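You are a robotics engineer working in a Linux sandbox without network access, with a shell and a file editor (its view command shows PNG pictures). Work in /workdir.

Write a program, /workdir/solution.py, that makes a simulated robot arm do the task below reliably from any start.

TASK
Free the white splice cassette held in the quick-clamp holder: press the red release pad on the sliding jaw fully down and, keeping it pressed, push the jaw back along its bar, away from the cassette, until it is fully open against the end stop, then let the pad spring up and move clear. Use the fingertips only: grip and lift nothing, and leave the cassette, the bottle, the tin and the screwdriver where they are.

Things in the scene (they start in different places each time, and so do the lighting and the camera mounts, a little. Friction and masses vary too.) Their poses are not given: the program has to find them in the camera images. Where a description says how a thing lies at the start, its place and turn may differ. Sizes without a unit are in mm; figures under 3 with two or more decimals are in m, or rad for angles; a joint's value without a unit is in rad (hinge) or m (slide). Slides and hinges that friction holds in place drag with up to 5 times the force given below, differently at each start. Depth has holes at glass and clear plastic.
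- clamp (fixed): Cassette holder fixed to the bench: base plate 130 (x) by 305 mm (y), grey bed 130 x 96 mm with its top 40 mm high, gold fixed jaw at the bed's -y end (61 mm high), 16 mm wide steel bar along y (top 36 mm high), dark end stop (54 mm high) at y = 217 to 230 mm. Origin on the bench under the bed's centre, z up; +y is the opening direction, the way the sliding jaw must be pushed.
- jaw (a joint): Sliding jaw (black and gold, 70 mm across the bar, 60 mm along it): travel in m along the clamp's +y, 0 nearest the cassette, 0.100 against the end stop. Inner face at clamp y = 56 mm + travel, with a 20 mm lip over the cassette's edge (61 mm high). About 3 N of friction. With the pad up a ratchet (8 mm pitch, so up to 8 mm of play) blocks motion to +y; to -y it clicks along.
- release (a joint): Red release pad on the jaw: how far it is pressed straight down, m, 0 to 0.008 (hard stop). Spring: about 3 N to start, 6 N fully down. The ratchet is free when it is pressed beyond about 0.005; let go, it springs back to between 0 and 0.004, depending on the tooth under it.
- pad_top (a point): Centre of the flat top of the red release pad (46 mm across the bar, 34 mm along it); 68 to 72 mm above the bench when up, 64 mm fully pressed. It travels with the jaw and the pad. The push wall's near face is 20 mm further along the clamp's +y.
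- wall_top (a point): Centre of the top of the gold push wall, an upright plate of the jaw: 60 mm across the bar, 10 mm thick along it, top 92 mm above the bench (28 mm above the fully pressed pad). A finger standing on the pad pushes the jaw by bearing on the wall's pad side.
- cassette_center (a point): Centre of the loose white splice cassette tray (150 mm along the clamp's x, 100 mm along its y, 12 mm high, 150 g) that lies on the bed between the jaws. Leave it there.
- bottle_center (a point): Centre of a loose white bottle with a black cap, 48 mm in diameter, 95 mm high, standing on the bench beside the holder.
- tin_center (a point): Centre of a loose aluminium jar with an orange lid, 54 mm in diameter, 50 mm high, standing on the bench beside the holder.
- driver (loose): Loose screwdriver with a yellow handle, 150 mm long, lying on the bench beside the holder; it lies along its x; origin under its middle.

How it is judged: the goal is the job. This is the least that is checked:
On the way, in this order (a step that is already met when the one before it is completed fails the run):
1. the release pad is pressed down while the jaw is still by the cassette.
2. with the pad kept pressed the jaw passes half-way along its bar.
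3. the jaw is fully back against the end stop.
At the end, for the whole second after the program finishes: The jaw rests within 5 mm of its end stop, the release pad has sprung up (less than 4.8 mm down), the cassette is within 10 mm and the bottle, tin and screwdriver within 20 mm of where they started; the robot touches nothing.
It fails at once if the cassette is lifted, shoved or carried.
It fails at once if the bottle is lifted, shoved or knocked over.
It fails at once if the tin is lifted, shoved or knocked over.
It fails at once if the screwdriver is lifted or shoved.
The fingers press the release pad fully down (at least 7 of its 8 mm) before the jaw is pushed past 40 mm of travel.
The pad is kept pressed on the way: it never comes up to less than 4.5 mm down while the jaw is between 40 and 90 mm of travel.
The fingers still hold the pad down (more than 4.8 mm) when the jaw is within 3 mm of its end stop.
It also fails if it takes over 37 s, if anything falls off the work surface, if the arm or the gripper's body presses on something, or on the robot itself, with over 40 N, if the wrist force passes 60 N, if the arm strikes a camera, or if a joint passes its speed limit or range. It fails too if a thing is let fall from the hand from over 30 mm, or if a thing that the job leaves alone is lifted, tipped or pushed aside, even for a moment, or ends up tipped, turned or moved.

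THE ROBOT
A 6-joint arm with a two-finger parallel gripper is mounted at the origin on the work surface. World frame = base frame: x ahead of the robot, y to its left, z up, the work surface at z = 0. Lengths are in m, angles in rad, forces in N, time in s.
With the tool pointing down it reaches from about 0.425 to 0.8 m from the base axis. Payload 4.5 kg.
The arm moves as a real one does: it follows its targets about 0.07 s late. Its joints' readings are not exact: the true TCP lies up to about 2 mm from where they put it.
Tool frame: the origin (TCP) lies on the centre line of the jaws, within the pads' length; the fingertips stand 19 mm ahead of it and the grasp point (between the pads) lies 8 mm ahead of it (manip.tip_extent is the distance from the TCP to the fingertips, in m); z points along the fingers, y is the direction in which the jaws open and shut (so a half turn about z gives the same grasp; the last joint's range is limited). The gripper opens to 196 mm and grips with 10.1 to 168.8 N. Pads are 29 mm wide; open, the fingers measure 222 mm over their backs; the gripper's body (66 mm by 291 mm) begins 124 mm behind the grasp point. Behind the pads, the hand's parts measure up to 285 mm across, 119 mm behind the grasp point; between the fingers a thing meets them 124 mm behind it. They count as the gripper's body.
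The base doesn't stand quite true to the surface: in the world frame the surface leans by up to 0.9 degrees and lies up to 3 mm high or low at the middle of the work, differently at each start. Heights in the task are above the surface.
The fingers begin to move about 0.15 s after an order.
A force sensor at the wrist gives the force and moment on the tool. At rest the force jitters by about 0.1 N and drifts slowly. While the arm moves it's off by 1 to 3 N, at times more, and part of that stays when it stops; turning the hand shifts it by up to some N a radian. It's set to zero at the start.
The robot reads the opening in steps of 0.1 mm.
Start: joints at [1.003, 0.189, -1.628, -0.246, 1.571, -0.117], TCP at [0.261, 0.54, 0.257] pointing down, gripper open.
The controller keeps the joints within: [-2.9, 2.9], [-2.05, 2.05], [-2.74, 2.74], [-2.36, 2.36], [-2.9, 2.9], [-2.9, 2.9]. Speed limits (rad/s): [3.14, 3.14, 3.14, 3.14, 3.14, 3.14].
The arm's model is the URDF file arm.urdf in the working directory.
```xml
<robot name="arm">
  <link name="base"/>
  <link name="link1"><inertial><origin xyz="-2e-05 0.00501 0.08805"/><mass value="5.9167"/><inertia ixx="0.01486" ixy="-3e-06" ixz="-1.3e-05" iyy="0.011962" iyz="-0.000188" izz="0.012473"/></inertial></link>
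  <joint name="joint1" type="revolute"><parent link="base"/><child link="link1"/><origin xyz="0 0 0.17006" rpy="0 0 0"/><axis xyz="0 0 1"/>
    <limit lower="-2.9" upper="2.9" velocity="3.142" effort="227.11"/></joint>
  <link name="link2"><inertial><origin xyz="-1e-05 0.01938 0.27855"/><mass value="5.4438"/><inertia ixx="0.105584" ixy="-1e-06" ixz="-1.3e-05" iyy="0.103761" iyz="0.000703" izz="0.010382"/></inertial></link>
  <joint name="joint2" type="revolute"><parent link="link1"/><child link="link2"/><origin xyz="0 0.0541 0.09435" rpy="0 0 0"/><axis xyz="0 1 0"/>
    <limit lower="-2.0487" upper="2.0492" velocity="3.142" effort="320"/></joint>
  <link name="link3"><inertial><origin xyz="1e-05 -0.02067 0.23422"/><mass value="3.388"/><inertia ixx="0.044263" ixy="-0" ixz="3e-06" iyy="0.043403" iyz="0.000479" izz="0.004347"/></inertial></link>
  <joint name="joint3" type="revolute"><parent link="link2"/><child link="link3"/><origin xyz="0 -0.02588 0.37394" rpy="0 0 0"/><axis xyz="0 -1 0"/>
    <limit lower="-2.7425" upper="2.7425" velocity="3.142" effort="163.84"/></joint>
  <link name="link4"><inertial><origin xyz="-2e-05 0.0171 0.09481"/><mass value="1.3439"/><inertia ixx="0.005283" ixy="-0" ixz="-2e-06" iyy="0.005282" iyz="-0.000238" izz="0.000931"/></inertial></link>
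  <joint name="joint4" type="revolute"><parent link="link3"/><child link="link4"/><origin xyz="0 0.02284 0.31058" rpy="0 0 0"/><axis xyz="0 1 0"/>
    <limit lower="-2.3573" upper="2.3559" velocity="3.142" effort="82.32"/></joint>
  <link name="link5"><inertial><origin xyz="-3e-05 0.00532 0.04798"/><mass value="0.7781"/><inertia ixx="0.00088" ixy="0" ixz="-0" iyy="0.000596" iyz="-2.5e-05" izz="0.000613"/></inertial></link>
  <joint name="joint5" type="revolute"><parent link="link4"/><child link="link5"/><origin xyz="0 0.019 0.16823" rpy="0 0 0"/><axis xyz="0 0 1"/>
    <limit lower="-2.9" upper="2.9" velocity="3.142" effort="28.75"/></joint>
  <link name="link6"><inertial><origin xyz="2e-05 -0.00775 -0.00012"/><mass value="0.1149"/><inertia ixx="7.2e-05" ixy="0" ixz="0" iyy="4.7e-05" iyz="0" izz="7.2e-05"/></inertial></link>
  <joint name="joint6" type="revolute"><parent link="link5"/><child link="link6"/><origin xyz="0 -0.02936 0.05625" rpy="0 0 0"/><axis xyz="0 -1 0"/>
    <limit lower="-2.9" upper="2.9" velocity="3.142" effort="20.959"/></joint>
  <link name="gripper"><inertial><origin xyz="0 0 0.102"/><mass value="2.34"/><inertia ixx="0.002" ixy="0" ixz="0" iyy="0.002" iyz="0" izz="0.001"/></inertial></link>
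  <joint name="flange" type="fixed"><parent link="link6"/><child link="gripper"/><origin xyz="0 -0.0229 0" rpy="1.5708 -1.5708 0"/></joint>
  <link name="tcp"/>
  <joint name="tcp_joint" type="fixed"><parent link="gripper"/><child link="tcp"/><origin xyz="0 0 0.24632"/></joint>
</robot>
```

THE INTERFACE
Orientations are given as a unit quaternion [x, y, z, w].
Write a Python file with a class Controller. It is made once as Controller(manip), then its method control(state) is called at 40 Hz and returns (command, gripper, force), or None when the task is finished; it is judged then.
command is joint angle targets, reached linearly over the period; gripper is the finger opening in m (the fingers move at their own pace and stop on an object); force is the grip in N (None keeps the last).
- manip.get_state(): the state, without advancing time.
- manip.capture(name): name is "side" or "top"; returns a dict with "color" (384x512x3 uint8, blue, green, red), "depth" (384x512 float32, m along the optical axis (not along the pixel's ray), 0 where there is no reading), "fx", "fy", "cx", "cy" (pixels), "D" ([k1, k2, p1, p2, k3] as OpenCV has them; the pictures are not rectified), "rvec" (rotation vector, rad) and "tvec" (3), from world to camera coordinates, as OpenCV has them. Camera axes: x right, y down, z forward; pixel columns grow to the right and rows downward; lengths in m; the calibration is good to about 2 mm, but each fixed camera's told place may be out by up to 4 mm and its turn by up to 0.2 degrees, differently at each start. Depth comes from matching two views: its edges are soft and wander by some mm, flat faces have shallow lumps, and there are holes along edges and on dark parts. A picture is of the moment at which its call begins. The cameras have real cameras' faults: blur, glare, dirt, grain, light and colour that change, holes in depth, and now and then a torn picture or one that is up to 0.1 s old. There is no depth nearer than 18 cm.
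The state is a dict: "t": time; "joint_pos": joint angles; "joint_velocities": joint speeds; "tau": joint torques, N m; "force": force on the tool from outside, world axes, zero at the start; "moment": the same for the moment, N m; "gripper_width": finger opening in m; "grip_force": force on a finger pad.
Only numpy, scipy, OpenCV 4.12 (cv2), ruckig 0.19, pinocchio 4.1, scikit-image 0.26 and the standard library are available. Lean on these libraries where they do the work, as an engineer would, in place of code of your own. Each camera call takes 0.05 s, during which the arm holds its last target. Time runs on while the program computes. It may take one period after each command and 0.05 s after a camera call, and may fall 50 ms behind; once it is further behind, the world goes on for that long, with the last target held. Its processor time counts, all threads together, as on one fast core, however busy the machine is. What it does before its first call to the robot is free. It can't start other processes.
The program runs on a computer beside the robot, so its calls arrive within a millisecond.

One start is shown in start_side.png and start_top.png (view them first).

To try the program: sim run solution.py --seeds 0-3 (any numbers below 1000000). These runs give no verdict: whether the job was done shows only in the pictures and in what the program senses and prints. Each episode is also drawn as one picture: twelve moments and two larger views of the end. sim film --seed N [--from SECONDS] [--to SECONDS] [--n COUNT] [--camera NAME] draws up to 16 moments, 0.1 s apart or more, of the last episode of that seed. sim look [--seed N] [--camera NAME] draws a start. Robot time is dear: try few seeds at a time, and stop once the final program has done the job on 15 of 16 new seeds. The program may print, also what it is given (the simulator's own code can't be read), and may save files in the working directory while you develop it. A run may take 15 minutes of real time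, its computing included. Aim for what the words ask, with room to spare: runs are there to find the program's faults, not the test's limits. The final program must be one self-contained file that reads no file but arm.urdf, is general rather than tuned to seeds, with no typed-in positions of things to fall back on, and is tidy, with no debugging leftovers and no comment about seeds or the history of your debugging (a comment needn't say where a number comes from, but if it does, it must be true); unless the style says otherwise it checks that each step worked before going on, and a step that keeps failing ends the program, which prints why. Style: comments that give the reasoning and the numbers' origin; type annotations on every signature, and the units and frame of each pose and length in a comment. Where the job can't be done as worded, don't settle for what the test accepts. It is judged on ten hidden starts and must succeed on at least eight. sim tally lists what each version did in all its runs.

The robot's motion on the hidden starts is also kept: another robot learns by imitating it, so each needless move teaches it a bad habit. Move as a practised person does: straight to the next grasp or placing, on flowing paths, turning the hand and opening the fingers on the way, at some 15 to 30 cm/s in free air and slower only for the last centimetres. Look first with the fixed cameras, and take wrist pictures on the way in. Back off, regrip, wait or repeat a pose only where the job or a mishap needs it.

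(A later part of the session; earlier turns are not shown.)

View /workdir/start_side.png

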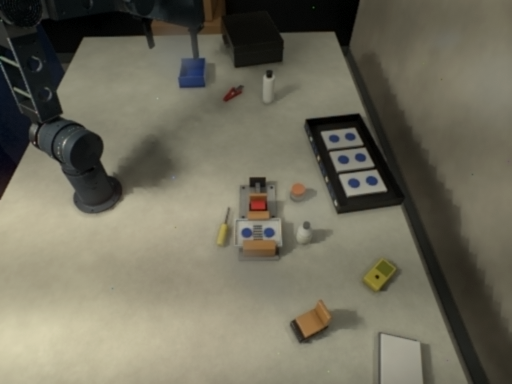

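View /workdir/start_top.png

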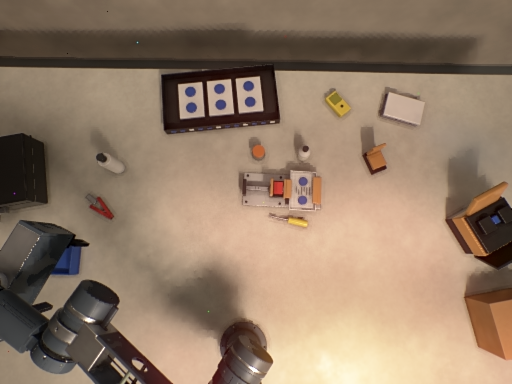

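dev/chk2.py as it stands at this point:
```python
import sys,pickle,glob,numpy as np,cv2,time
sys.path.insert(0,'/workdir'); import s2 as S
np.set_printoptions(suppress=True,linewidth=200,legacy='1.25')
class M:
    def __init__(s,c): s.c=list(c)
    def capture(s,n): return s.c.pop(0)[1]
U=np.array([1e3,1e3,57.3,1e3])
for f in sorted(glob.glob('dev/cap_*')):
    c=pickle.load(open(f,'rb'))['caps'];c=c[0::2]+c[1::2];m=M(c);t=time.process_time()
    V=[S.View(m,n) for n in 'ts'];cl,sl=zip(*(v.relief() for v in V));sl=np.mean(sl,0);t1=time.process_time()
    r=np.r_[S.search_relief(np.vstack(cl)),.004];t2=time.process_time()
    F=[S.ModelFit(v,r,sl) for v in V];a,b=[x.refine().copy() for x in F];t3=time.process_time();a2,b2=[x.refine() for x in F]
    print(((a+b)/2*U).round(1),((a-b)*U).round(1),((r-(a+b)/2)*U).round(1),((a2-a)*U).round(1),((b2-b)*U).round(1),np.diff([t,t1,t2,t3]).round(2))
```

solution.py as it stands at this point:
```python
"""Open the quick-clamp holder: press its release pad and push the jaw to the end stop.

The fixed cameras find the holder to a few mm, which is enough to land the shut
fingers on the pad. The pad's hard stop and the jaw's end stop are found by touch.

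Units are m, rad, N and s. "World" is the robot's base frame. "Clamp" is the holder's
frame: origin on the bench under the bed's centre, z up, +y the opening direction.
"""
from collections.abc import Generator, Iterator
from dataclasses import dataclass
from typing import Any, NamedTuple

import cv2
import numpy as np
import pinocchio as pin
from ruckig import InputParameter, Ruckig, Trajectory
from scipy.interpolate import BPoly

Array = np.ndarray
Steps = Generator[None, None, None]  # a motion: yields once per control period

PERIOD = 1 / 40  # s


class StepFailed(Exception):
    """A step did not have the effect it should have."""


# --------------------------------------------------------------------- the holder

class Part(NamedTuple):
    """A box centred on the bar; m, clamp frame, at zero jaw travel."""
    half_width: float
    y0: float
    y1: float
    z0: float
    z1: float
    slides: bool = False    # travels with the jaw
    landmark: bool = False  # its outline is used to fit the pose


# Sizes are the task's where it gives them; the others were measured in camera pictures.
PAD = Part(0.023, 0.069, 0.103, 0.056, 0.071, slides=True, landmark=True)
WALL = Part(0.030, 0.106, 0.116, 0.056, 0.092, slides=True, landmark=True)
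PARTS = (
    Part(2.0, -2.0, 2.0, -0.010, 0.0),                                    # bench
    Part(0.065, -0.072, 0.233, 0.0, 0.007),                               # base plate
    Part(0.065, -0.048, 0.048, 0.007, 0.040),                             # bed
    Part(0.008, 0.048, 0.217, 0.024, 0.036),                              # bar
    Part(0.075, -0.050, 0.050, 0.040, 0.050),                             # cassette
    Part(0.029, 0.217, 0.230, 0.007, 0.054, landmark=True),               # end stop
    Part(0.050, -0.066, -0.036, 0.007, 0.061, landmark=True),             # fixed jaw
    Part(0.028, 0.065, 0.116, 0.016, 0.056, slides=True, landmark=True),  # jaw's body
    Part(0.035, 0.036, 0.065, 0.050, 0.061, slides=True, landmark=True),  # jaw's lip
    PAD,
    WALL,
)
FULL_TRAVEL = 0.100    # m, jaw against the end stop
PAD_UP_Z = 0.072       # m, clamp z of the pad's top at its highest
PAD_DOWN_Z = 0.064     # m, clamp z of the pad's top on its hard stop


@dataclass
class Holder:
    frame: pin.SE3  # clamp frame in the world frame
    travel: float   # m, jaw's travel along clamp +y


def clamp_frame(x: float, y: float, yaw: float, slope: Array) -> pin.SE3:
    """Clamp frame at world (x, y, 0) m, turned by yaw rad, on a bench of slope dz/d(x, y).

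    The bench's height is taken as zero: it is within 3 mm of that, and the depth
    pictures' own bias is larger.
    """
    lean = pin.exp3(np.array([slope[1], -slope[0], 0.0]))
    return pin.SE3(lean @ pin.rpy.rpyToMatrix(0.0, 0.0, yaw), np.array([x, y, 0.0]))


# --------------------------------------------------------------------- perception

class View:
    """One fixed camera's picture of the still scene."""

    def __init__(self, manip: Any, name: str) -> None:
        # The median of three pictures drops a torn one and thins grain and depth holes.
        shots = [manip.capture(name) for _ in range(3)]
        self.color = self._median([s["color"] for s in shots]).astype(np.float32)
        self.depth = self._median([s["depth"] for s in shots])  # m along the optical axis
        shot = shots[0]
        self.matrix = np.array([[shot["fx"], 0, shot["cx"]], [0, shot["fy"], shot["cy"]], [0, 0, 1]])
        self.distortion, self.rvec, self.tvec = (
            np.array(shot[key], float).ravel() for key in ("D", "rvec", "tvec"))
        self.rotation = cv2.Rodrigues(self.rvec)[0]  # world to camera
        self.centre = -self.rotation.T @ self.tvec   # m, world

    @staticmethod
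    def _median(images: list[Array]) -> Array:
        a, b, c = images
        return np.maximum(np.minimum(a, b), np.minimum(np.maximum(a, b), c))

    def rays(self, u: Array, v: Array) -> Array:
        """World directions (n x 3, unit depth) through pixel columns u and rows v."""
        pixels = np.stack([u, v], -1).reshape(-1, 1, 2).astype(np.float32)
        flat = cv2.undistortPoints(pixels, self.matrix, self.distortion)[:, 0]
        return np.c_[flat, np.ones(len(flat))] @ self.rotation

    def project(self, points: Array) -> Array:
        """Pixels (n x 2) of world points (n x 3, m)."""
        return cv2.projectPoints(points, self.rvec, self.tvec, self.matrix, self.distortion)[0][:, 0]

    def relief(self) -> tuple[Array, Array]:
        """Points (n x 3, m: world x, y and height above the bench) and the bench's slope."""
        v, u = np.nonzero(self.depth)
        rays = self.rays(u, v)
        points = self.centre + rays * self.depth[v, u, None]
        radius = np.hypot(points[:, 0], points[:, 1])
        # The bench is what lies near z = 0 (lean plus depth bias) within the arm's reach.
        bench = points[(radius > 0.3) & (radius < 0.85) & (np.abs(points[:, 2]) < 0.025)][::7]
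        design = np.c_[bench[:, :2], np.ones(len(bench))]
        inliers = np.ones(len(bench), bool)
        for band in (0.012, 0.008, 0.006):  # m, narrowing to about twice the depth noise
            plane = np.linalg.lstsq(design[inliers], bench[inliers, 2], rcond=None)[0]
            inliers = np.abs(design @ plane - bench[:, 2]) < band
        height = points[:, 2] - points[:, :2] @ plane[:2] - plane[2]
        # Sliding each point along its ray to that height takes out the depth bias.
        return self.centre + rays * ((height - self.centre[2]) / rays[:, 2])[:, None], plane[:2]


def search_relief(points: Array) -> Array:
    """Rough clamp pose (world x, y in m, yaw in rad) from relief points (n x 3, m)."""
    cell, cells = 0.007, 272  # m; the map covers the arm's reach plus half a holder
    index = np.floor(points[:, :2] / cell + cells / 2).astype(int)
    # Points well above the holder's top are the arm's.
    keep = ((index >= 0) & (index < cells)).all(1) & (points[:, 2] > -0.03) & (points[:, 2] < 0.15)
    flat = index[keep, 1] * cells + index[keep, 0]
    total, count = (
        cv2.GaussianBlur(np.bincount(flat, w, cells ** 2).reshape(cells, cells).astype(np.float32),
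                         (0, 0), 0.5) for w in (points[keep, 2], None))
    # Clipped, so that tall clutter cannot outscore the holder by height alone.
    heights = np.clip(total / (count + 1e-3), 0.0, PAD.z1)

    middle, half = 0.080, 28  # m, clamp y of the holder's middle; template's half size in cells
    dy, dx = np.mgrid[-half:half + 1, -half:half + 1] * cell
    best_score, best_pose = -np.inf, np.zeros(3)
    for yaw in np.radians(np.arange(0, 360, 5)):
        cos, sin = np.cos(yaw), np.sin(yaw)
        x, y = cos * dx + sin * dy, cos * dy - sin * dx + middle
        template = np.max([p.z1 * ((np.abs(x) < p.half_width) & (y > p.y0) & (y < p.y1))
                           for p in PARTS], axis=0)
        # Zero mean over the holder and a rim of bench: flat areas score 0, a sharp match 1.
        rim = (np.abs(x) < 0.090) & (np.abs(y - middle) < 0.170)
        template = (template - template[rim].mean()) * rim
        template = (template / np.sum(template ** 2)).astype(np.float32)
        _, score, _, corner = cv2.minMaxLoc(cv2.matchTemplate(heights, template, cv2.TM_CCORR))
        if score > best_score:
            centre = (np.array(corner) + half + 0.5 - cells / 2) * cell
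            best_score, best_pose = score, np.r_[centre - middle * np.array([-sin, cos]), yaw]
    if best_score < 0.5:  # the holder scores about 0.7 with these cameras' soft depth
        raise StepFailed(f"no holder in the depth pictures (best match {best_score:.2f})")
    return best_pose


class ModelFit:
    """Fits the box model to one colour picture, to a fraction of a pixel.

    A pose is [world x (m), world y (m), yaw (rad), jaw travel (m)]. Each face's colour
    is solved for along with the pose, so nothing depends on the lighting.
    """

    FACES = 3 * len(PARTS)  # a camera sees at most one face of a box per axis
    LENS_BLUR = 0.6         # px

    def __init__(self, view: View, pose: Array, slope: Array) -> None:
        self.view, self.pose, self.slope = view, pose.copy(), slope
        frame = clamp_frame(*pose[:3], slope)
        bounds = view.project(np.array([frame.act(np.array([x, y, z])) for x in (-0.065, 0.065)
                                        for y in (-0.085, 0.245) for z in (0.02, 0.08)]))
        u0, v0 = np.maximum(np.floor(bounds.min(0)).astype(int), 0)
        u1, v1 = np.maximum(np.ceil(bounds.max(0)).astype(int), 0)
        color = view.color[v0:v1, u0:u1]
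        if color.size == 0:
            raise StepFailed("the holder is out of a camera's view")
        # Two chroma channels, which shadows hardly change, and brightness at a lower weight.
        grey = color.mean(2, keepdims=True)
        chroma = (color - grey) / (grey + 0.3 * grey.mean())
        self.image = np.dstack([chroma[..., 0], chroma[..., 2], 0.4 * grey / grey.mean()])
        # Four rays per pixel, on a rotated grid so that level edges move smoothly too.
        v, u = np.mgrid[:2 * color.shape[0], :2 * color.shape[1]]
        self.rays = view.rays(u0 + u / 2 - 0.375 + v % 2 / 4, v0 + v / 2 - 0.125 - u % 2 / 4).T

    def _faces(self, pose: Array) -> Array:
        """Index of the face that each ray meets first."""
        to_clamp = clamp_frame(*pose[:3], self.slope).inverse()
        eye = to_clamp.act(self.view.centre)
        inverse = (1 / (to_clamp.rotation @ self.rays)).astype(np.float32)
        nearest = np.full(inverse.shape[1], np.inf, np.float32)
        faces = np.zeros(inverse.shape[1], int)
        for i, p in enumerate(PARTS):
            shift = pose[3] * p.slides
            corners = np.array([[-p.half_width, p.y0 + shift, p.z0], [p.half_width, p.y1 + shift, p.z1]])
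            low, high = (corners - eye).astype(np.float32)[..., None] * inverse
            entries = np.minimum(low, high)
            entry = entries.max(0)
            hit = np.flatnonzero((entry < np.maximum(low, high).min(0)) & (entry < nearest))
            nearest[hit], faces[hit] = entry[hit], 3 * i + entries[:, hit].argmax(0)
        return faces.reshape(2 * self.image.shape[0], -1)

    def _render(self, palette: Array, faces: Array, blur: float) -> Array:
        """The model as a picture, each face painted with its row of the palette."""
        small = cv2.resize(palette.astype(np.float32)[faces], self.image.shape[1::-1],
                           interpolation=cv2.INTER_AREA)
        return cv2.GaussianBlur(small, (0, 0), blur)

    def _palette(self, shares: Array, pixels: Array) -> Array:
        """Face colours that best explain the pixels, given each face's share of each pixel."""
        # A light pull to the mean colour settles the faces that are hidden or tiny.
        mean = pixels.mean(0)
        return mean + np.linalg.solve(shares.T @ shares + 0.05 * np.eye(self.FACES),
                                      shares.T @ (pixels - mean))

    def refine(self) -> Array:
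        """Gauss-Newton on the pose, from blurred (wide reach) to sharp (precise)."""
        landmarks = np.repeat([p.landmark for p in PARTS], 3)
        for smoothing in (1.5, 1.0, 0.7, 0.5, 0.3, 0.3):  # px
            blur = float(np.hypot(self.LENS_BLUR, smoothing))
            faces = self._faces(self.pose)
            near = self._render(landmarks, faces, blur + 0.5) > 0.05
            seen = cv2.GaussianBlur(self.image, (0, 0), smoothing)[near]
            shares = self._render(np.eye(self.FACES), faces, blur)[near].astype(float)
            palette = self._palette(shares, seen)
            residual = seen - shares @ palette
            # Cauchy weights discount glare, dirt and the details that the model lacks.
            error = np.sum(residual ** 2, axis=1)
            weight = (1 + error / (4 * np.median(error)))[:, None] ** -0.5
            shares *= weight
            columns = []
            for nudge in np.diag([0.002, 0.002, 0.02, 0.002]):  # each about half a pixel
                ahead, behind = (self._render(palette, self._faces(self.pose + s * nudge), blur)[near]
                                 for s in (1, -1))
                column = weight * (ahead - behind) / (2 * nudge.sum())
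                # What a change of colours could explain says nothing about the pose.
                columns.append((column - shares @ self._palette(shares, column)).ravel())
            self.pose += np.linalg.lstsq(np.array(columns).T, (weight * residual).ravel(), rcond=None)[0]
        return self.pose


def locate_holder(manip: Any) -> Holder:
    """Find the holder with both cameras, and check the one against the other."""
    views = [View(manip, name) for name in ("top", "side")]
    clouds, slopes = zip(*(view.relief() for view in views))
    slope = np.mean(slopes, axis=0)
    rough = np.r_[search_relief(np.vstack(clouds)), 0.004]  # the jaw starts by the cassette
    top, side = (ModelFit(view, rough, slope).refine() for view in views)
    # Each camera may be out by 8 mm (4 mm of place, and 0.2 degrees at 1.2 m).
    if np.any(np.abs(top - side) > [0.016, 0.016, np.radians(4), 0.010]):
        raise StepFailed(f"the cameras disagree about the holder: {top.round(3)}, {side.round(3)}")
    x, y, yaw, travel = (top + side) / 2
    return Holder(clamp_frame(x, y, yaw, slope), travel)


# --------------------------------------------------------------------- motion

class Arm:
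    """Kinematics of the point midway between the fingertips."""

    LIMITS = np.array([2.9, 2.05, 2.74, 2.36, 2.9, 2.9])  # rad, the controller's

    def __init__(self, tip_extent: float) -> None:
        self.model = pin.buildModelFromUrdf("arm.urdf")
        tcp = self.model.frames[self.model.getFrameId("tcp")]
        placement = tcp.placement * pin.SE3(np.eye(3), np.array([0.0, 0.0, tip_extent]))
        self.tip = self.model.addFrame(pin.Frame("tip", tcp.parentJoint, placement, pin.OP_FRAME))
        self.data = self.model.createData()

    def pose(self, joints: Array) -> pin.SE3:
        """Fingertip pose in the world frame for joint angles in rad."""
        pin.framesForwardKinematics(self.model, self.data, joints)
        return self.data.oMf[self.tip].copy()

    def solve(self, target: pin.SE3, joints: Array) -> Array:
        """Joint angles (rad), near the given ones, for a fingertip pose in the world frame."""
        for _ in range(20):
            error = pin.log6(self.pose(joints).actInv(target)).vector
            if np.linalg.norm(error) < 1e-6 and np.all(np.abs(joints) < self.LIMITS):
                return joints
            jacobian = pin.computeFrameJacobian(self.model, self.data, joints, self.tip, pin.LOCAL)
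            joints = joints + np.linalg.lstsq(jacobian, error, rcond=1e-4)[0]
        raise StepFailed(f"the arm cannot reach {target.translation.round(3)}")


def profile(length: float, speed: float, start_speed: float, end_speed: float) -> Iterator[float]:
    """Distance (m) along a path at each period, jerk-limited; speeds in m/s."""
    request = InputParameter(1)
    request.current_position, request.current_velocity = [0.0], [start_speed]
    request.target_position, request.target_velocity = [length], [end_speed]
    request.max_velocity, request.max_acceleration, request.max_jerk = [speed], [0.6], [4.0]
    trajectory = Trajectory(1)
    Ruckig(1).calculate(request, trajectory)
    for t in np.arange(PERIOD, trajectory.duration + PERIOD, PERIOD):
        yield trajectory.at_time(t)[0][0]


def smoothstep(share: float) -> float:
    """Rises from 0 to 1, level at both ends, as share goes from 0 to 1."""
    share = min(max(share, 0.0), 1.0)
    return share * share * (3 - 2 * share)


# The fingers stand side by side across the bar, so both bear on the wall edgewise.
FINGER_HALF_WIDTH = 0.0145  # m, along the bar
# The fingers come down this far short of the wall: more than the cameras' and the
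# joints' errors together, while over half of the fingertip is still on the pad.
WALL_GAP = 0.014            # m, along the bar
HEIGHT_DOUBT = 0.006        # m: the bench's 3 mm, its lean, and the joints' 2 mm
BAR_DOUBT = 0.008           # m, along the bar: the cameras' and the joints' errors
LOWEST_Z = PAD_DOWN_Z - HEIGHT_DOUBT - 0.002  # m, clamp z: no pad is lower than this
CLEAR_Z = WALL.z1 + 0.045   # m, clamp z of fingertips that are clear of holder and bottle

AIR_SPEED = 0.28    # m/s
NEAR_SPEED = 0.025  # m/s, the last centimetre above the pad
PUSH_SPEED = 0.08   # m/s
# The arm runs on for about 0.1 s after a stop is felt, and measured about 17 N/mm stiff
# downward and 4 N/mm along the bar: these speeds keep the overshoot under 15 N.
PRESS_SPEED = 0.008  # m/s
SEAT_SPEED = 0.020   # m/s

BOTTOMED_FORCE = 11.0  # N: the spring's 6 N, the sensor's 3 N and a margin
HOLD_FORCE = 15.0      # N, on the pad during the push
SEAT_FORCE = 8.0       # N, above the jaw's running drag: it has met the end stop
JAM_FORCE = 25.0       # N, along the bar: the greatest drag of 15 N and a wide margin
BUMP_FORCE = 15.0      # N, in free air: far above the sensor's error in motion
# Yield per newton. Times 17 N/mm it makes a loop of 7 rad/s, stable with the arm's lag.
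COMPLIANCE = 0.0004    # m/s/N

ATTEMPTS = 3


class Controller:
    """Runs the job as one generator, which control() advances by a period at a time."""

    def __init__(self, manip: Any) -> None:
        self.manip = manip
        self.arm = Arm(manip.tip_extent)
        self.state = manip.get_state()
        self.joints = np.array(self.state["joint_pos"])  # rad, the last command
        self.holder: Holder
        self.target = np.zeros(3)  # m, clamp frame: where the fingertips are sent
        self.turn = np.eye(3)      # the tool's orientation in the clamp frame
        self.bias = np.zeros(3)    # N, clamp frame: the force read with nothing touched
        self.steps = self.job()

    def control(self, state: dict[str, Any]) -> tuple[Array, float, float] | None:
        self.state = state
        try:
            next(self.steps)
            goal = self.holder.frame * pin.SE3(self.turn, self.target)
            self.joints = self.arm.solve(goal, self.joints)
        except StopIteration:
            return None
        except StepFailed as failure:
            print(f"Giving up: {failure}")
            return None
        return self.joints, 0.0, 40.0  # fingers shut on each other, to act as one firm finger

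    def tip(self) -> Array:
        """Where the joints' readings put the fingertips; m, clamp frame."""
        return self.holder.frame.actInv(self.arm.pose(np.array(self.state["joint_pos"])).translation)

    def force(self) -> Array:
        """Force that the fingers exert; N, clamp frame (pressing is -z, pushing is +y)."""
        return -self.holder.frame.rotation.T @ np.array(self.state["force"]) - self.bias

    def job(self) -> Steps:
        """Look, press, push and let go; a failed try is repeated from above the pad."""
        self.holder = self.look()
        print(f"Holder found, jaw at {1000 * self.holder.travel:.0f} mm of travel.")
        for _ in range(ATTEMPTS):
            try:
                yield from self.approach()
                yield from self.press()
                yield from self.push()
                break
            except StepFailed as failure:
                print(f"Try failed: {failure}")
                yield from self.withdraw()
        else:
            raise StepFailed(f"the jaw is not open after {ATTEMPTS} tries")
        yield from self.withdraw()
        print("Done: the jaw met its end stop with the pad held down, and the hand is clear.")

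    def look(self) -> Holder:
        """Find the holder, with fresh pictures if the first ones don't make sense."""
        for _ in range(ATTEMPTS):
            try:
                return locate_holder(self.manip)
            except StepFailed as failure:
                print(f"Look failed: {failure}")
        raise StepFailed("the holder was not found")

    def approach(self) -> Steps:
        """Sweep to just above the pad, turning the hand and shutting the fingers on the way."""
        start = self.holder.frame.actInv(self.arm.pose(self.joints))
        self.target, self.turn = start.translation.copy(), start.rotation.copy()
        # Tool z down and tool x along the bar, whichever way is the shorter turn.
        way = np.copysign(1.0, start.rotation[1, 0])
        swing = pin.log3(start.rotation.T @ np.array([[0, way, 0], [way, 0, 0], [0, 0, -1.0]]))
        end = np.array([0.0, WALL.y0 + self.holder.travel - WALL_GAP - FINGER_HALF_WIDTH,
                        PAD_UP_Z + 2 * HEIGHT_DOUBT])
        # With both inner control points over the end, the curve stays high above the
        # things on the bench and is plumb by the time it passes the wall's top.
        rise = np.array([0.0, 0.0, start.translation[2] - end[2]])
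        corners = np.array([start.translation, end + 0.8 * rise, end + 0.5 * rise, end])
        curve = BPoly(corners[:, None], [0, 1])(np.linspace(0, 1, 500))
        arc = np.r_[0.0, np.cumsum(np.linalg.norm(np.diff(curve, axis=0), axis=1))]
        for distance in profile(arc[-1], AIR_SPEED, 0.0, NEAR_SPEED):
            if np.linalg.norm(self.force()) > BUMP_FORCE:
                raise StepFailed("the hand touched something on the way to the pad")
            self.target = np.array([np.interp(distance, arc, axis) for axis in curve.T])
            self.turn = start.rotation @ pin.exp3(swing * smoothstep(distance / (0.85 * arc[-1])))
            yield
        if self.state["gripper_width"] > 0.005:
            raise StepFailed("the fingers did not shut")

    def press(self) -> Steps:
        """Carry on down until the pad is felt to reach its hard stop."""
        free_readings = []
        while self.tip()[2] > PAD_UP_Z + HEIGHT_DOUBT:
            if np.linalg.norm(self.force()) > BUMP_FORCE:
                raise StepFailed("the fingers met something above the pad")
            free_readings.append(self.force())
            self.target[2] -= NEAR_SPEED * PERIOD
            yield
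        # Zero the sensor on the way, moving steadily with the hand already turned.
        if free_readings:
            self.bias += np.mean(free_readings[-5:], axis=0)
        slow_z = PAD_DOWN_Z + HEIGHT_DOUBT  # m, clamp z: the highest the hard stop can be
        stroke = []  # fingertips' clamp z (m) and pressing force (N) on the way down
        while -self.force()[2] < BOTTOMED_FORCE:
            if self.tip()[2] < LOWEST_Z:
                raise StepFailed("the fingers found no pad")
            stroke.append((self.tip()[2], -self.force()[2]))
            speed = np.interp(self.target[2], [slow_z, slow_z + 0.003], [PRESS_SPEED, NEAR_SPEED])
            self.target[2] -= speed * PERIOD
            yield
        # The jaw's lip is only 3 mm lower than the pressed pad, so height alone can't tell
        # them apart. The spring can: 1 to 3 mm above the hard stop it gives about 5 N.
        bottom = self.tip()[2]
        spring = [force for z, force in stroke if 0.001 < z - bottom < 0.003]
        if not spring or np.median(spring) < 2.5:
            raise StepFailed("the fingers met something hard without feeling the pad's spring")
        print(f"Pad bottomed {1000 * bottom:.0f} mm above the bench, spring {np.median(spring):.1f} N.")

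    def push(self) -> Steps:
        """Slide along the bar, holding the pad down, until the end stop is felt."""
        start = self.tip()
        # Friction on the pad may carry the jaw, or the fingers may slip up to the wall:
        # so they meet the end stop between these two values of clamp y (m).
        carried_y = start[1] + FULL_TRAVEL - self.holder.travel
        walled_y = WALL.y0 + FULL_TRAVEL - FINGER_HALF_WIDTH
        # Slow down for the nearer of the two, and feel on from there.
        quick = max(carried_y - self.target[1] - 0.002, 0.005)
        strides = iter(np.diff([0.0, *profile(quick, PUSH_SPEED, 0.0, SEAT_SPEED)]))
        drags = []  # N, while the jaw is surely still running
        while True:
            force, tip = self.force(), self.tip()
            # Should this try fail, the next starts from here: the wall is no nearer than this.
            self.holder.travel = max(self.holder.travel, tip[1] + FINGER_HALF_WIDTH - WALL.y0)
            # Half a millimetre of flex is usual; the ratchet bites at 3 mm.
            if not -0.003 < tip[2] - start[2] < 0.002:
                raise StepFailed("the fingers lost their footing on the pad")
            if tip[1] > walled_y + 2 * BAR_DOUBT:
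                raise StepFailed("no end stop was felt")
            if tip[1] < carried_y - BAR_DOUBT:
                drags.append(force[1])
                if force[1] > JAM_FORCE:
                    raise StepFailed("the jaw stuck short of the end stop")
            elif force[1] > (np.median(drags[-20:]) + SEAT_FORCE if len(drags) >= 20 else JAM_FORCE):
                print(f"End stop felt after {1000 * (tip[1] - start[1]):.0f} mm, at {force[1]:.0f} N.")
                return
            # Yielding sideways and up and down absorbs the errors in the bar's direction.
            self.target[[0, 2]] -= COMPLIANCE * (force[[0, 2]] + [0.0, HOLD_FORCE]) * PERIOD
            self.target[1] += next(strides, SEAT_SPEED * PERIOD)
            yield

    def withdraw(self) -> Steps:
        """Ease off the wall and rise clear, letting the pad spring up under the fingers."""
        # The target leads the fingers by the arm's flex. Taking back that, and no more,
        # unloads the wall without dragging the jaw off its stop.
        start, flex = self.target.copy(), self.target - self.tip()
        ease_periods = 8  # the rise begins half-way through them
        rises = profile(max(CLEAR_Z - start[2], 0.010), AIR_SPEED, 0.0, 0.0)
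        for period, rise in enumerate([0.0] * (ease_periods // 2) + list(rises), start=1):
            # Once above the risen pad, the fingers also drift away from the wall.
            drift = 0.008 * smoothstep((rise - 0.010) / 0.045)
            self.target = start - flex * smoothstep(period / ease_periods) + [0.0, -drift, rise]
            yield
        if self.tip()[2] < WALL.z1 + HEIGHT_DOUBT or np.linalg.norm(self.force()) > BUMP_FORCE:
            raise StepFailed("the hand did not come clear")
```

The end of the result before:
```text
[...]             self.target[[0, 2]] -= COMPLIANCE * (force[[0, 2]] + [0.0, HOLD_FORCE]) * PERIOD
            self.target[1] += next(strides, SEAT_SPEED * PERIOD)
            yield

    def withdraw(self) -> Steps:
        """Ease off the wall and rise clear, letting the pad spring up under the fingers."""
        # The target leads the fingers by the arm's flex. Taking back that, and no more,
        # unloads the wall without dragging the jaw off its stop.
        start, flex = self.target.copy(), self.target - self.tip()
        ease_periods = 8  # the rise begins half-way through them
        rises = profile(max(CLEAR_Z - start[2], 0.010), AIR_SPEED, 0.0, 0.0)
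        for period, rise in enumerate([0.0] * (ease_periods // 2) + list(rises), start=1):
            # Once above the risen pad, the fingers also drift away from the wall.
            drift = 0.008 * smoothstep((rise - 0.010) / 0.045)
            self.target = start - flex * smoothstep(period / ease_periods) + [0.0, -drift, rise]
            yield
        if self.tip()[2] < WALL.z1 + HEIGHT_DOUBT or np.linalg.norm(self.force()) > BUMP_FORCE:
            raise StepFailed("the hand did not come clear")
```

```bash
cd /workdir; python3 - <<'E'
s=open('solution.py').read()
def rep(a,b):
    global s
    assert s.count(a)==1,a
    s=s.replace(a,b)
rep("the others were measured in camera pictures.","the others are estimated from camera pictures.\n# The cassette, an open tray, is drawn as a block a little lower than its rim.")
rep("speed: float, start_speed: float, end_speed","speed: float, end_speed")
rep('at each period, jerk-limited;','at each period, from rest, jerk-limited;')
rep("[0.0], [start_speed]","[0.0], [0.0]")
rep("    request.max_velocity, request.max_acc","    # 0.6 m/s^2 on the 2.3 kg hand shows as only 1.4 N on the force sensor.\n    request.max_velocity, request.max_acc")
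rep("AIR_SPEED, 0.0, NEAR_SPEED","AIR_SPEED, NEAR_SPEED")
rep("PUSH_SPEED, 0.0, SEAT","PUSH_SPEED, SEAT")
rep("AIR_SPEED, 0.0, 0.0)","AIR_SPEED, 0.0)")
rep('''"""Index of the face that each ray meets first."""''','''"""Index of the face that each ray meets first, with the holder at the given pose."""''')
rep("        a, b, c = images\n",'        """Pixelwise median of three pictures, far quicker than sorting them."""\n        a, b, c = images\n')
rep("so nothing depends on the lighting.","so no colours are assumed and the lighting matters little.")
rep("is solved for along with the pose, so no colours are assumed and the lighting matters little.","is solved for along with the pose, so the lighting matters little.")
rep("0.010), AIR_SPEED, 0.0)\n","0.010), AIR_SPEED, 0.0)  # m, along clamp +z\n")
open('solution.py','w').write(s)
E
sed 's/    if best_score < 0.5:/    print(round(best_score,2),end=" ")\n&/' solution.py > dev/s2.py; python3 dev/chk2.py | cut -c1-60
sim run solution.py --seeds 100-107
```

```text
0.74 [ 540.3 -114.6    2.1    1.7] [-4.1  7.6  0.6  3. ] [2.
0.75 [519.7 -96.8 325.7   6.8] [-1.5  0.5 -0.3  0.9] [ 4.9  
0.74 [493.8 -97.8 349.9  11.1] [-3.1  2.6  0.6  1.8] [-0.2  
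0.75 [ 496.9 -111.   340.2    0.4] [ 2.6  1.9 -1.2  0.1] [-2
0.75 [460.7 -57.  345.9   0.5] [-3.6 -5.   0.5 -0.1] [-1.9  
0.75 [ 545.2 -127.6  345.    11.6] [-2.3  0.1 -0.6 -1.1] [ 4
0.75 [561.4  -0.3  15.7   2.3] [ 0.1 -0.  -0.2 -0.3] [ 1.8  
0.73 [582.2  20.3   1.5   1.1] [ 0.7 -2.9  0.7 -0.3] [ 2.3  
seed 100: ran (10.56 s, 1.11 s of it while the program computed)
  peaks (forces smoothed over 0.04 s; joint_speed as a share of its limit): {'wrist_N': 40.13, 'joint_speed': 0.22}
  printed:
    Holder found, jaw at 12 mm of travel.
    Pad bottomed 65 mm above the bench, spring 5.1 N.
    End stop felt after 106 mm, at 22 N.
    Done: the jaw met its end stop with the pad held down, and the hand is clear.
seed 101: ran (10.77 s, 0.94 s of it while the program computed)
  peaks (forces smoothed over 0.04 s; joint_speed as a share of its limit): {'wrist_N': 22.67, 'joint_speed': 0.36}
  printed:
    Holder found, jaw at 3 mm of travel.
    Pad bottomed 64 mm above the bench, spring 4.5 N.
    End stop felt after 110 mm, at 20 N.
    Done: the jaw met its end stop with the pad held down, and the hand is clear.
seed 102: ran (10.58 s, 0.93 s of it while the program computed)
  peaks (forces smoothed over 0.04 s; joint_speed as a share of its limit): {'wrist_N': 23.76, 'joint_speed': 0.26}
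  printed:
    Holder found, jaw at -1 mm of travel.
    Pad bottomed 61 mm above the bench, spring 5.3 N.
    End stop felt after 104 mm, at 18 N.
    Done: the jaw met its end stop with the pad held down, and the hand is clear.
seed 103: ran (11.32 s, 1.09 s of it while the program computed)
  peaks (forces smoothed over 0.04 s; joint_speed as a share of its limit): {'wrist_N': 25.74, 'joint_speed': 0.27}
  printed:
    Holder found, jaw at -1 mm of travel.
    Pad bottomed 61 mm above the bench, spring 4.8 N.
    End stop felt after 109 mm, at 19 N.
    Done: the jaw met its end stop with the pad held down, and the hand is clear.
seed 104: ran (9.85 s, 0.95 s of it while the program computed)
  peaks (forces smoothed over 0.04 s; joint_speed as a share of its limit): {'wrist_N': 23.44, 'joint_speed': 0.25}
  printed:
    Holder found, jaw at 1 mm of travel.
    Pad bottomed 64 mm above the bench, spring 4.8 N.
    End stop felt after 97 mm, at 14 N.
    Done: the jaw met its end stop with the pad held down, and the hand is clear.
seed 105: ran (9.52 s, 0.4 s of it while the program computed)
  peaks (forces smoothed over 0.04 s; joint_speed as a share of its limit): {'wrist_N': 29.28, 'joint_speed': 0.24}
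  printed:
    Holder found, jaw at 5 mm of travel.
    Pad bottomed 67 mm above the bench, spring 4.9 N.
    End stop felt after 104 mm, at 20 N.
    Done: the jaw met its end stop with the pad held down, and the hand is clear.
seed 106: ran (10.78 s, 0.86 s of it while the program computed)
  peaks (forces smoothed over 0.04 s; joint_speed as a share of its limit): {'wrist_N': 20.41, 'joint_speed': 0.31}
  printed:
    Holder found, jaw at 3 mm of travel.
    Pad bottomed 64 mm above the bench, spring 4.6 N.
    End stop felt after 106 mm, at 12 N.
    Done: the jaw met its end stop with the pad held down, and the hand is clear.
seed 107: ran (11.06 s, 0.96 s of it while the program computed)
  peaks (forces smoothed over 0.04 s; joint_speed as a share of its limit): {'wrist_N': 24.48, 'joint_speed': 0.25}
  printed:
    Holder found, jaw at 11 mm of travel.
    Pad bottomed 65 mm above the bench, spring 4.3 N.
    End stop felt after 104 mm, at 20 N.
    Done: the jaw met its end stop with the pad held down, and the hand is clear.
seed 100 drawn, picture: /workdir/pics/film_31_100.png
seed 101 drawn, picture: /workdir/pics/film_31_101.png
seed 102 drawn, picture: /workdir/pics/film_31_102.png
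seed 103 drawn, picture: /workdir/pics/film_31_103.png
seed 104 drawn, picture: /workdir/pics/film_31_104.png
seed 105 drawn, picture: /workdir/pics/film_31_105.png
seed 106 drawn, picture: /workdir/pics/film_31_106.png
seed 107 drawn, picture: /workdir/pics/film_31_107.png
8 run
```

```bash
cd /workdir; sim run solution.py --seeds 108-115 | grep -v drawn; sim tally | tail -20; python3 - <<'E'
import cv2,glob,numpy as np
ims=[]
for s in range(100,116):
    im=cv2.imread(glob.glob(f'pics/film_*_{s}.png')[0])
    a=cv2.resize(im[75:175,90:200],(200,182),interpolation=cv2.INTER_CUBIC)
    b=cv2.resize(im[675+150:675+350,780:1000],(400,364),interpolation=cv2.INTER_CUBIC)
    a=np.vstack([a,np.zeros_like(a)]);cv2.putText(a,str(s),(10,230),0,1,(255,255,255))
    ims.append(np.hstack([a,b]))
for k in (0,1): cv2.imwrite(f'dev/e{k}.png',np.vstack([np.hstack(ims[i:i+2]) for i in range(8*k,8*k+8,2)]))
E
```

View /workdir/dev/e0.png

View /workdir/dev/e1.png

```text
seed 108: ran (8.72 s, 0.42 s of it while the program computed)
  peaks (forces smoothed over 0.04 s; joint_speed as a share of its limit): {'wrist_N': 28.34, 'joint_speed': 0.26}
  printed:
    Holder found, jaw at 7 mm of travel.
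    Pad bottomed 67 mm above the bench, spring 4.4 N.
    End stop felt after 92 mm, at 18 N.
    Done: the jaw met its end stop with the pad held down, and the hand is clear.
seed 109: ran (9.62 s, 0.57 s of it while the program computed)
  peaks (forces smoothed over 0.04 s; joint_speed as a share of its limit): {'wrist_N': 28.59, 'joint_speed': 0.34}
  printed:
    Holder found, jaw at 0 mm of travel.
    Pad bottomed 66 mm above the bench, spring 4.5 N.
    End stop felt after 113 mm, at 21 N.
    Done: the jaw met its end stop with the pad held down, and the hand is clear.
seed 110: ran (9.71 s, 0.48 s of it while the program computed)
  peaks (forces smoothed over 0.04 s; joint_speed as a share of its limit): {'wrist_N': 22.9, 'joint_speed': 0.34}
  printed:
    Holder found, jaw at 10 mm of travel.
    Pad bottomed 66 mm above the bench, spring 4.9 N.
    End stop felt after 102 mm, at 21 N.
    Done: the jaw met its end stop with the pad held down, and the hand is clear.
seed 111: ran (10.01 s, 0.43 s of it while the program computed)
  peaks (forces smoothed over 0.04 s; joint_speed as a share of its limit): {'wrist_N': 26.91, 'joint_speed': 0.26}
  printed:
    Holder found, jaw at 5 mm of travel.
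    Pad bottomed 68 mm above the bench, spring 4.5 N.
    End stop felt after 109 mm, at 22 N.
    Done: the jaw met its end stop with the pad held down, and the hand is clear.
seed 112: ran (9.5 s, 0.53 s of it while the program computed)
  peaks (forces smoothed over 0.04 s; joint_speed as a share of its limit): {'wrist_N': 29.93, 'joint_speed': 0.23}
  printed:
    Holder found, jaw at 2 mm of travel.
    Pad bottomed 62 mm above the bench, spring 4.2 N.
    End stop felt after 96 mm, at 14 N.
    Done: the jaw met its end stop with the pad held down, and the hand is clear.
seed 113: ran (9.68 s, 0.23 s of it while the program computed)
  peaks (forces smoothed over 0.04 s; joint_speed as a share of its limit): {'wrist_N': 24.08, 'joint_speed': 0.33}
  printed:
    Holder found, jaw at 2 mm of travel.
    Pad bottomed 66 mm above the bench, spring 4.9 N.
    End stop felt after 112 mm, at 23 N.
    Done: the jaw met its end stop with the pad held down, and the hand is clear.
seed 114: ran (10.61 s, 0.58 s of it while the program computed)
  peaks (forces smoothed over 0.04 s; joint_speed as a share of its limit): {'wrist_N': 24.04, 'joint_speed': 0.22}
  printed:
    Holder found, jaw at 10 mm of travel.
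    Pad bottomed 65 mm above the bench, spring 4.9 N.
    End stop felt after 105 mm, at 17 N.
    Done: the jaw met its end stop with the pad held down, and the hand is clear.
seed 115: ran (10.14 s, 0.62 s of it while the program computed)
  peaks (forces smoothed over 0.04 s; joint_speed as a share of its limit): {'wrist_N': 31.32, 'joint_speed': 0.3}
  printed:
    Holder found, jaw at 5 mm of travel.
    Pad bottomed 64 mm above the bench, spring 4.5 N.
    End stop felt after 112 mm, at 20 N.
    Done: the jaw met its end stop with the pad held down, and the hand is clear.
8 run
version 1, dev/grab.py: 8 runs, on seeds 0-7; peak wrist force 0 N, highest fall 0 mm, largest shift of a thing to be left alone 0 mm
version 2, dev/t.py: 1 runs, on seeds 0; peak wrist force 31 N, highest fall 0 mm, largest shift of a thing to be left alone 0 mm
version 3, dev/t.py: 3 runs, on seeds 1-3; peak wrist force 61 N, highest fall 0 mm, largest shift of a thing to be left alone 0 mm
version 4, dev/t.py: 4 runs, on seeds 3-6; peak wrist force 34 N, highest fall 0 mm, largest shift of a thing to be left alone 0 mm
version 5, dev/f1.py: 1 runs, on seeds 7; peak wrist force 30 N, highest fall 0 mm, largest shift of a thing to be left alone 0 mm
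version 6, dev/f2.py: 1 runs, on seeds 4; peak wrist force 25 N, highest fall 0 mm, largest shift of a thing to be left alone 0 mm
version 7, dev/t.py: 4 runs, on seeds 20-23; peak wrist force 34 N, highest fall 0 mm, largest shift of a thing to be left alone 0 mm
version 8, dev/f3.py: 1 runs, on seeds 20; peak wrist force 41 N, highest fall 0 mm, largest shift of a thing to be left alone 0 mm
version 9, solution.py as it stands: 16 runs, on seeds 100-115; peak wrist force 40 N, highest fall 0 mm, largest shift of a thing to be left alone 0 mm
```

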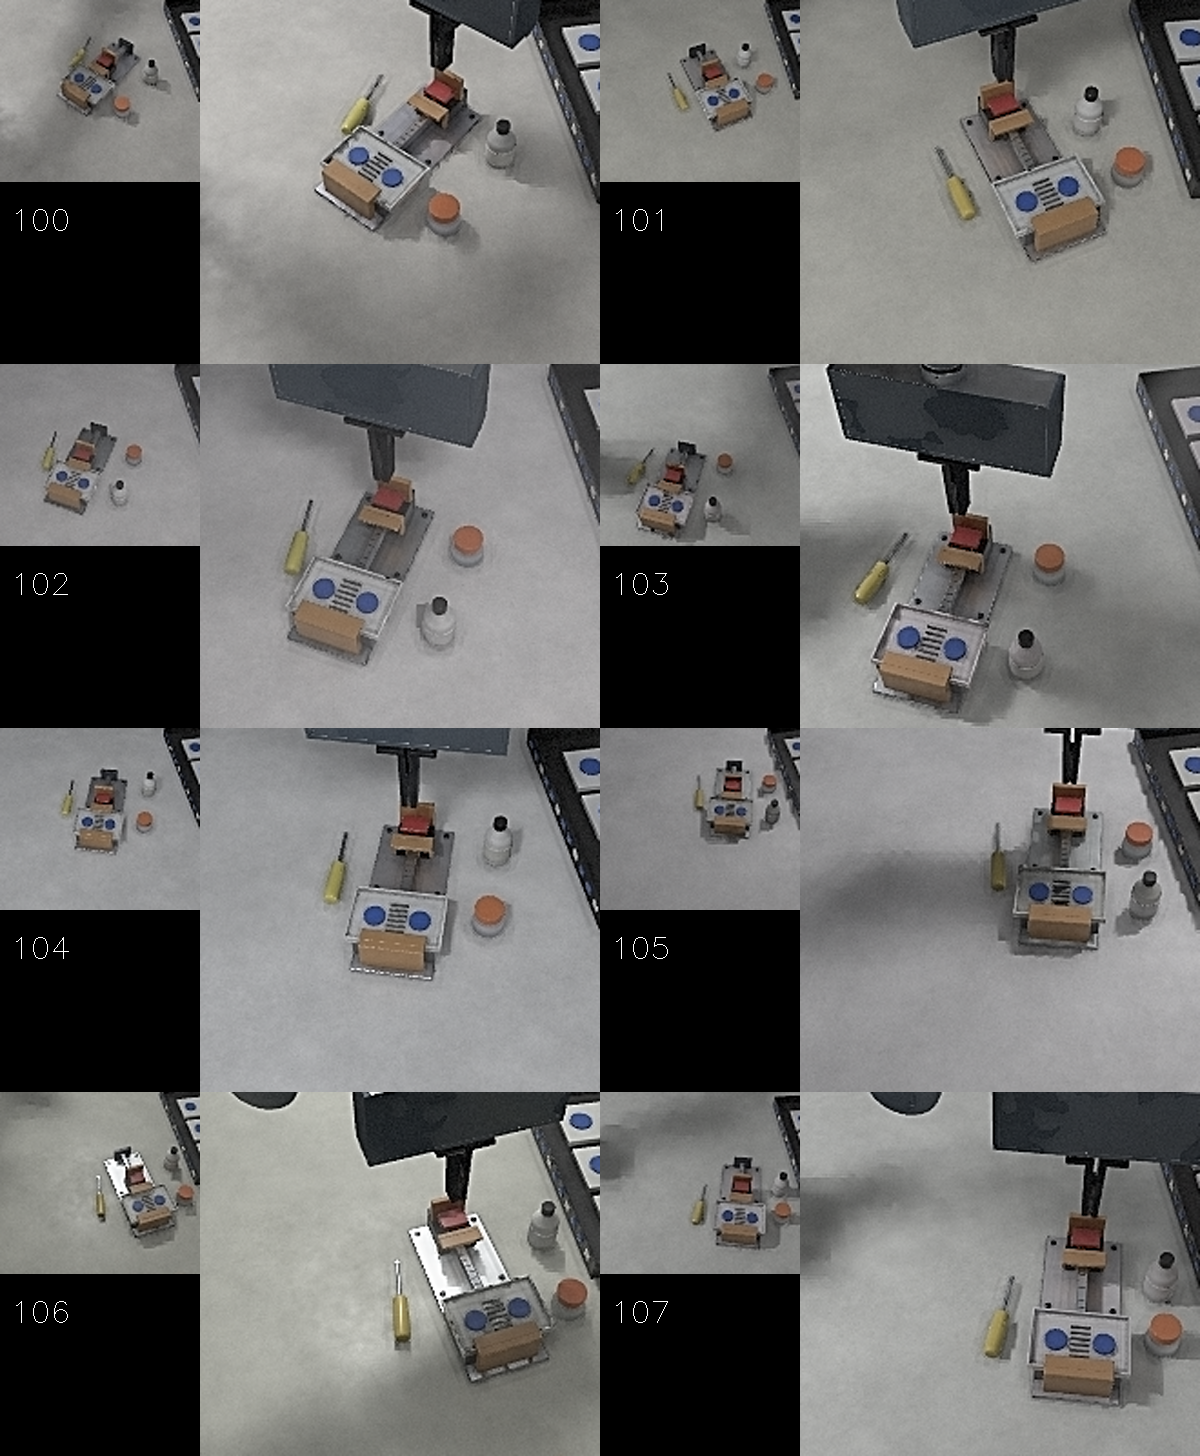

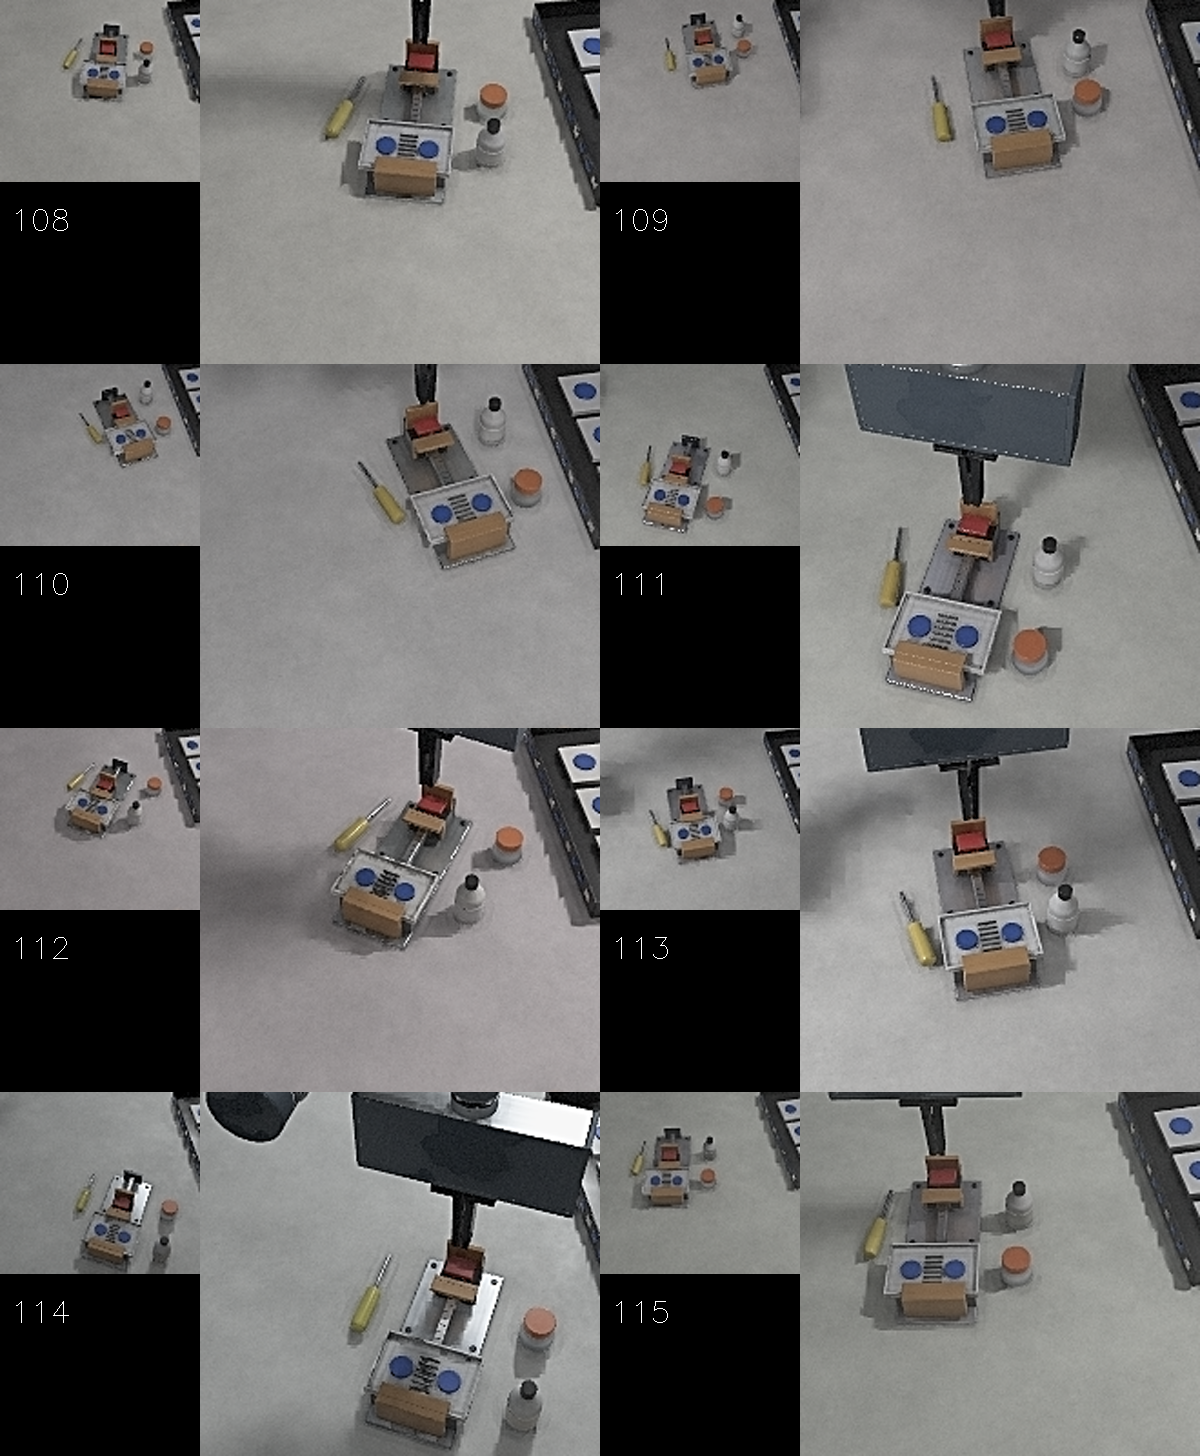

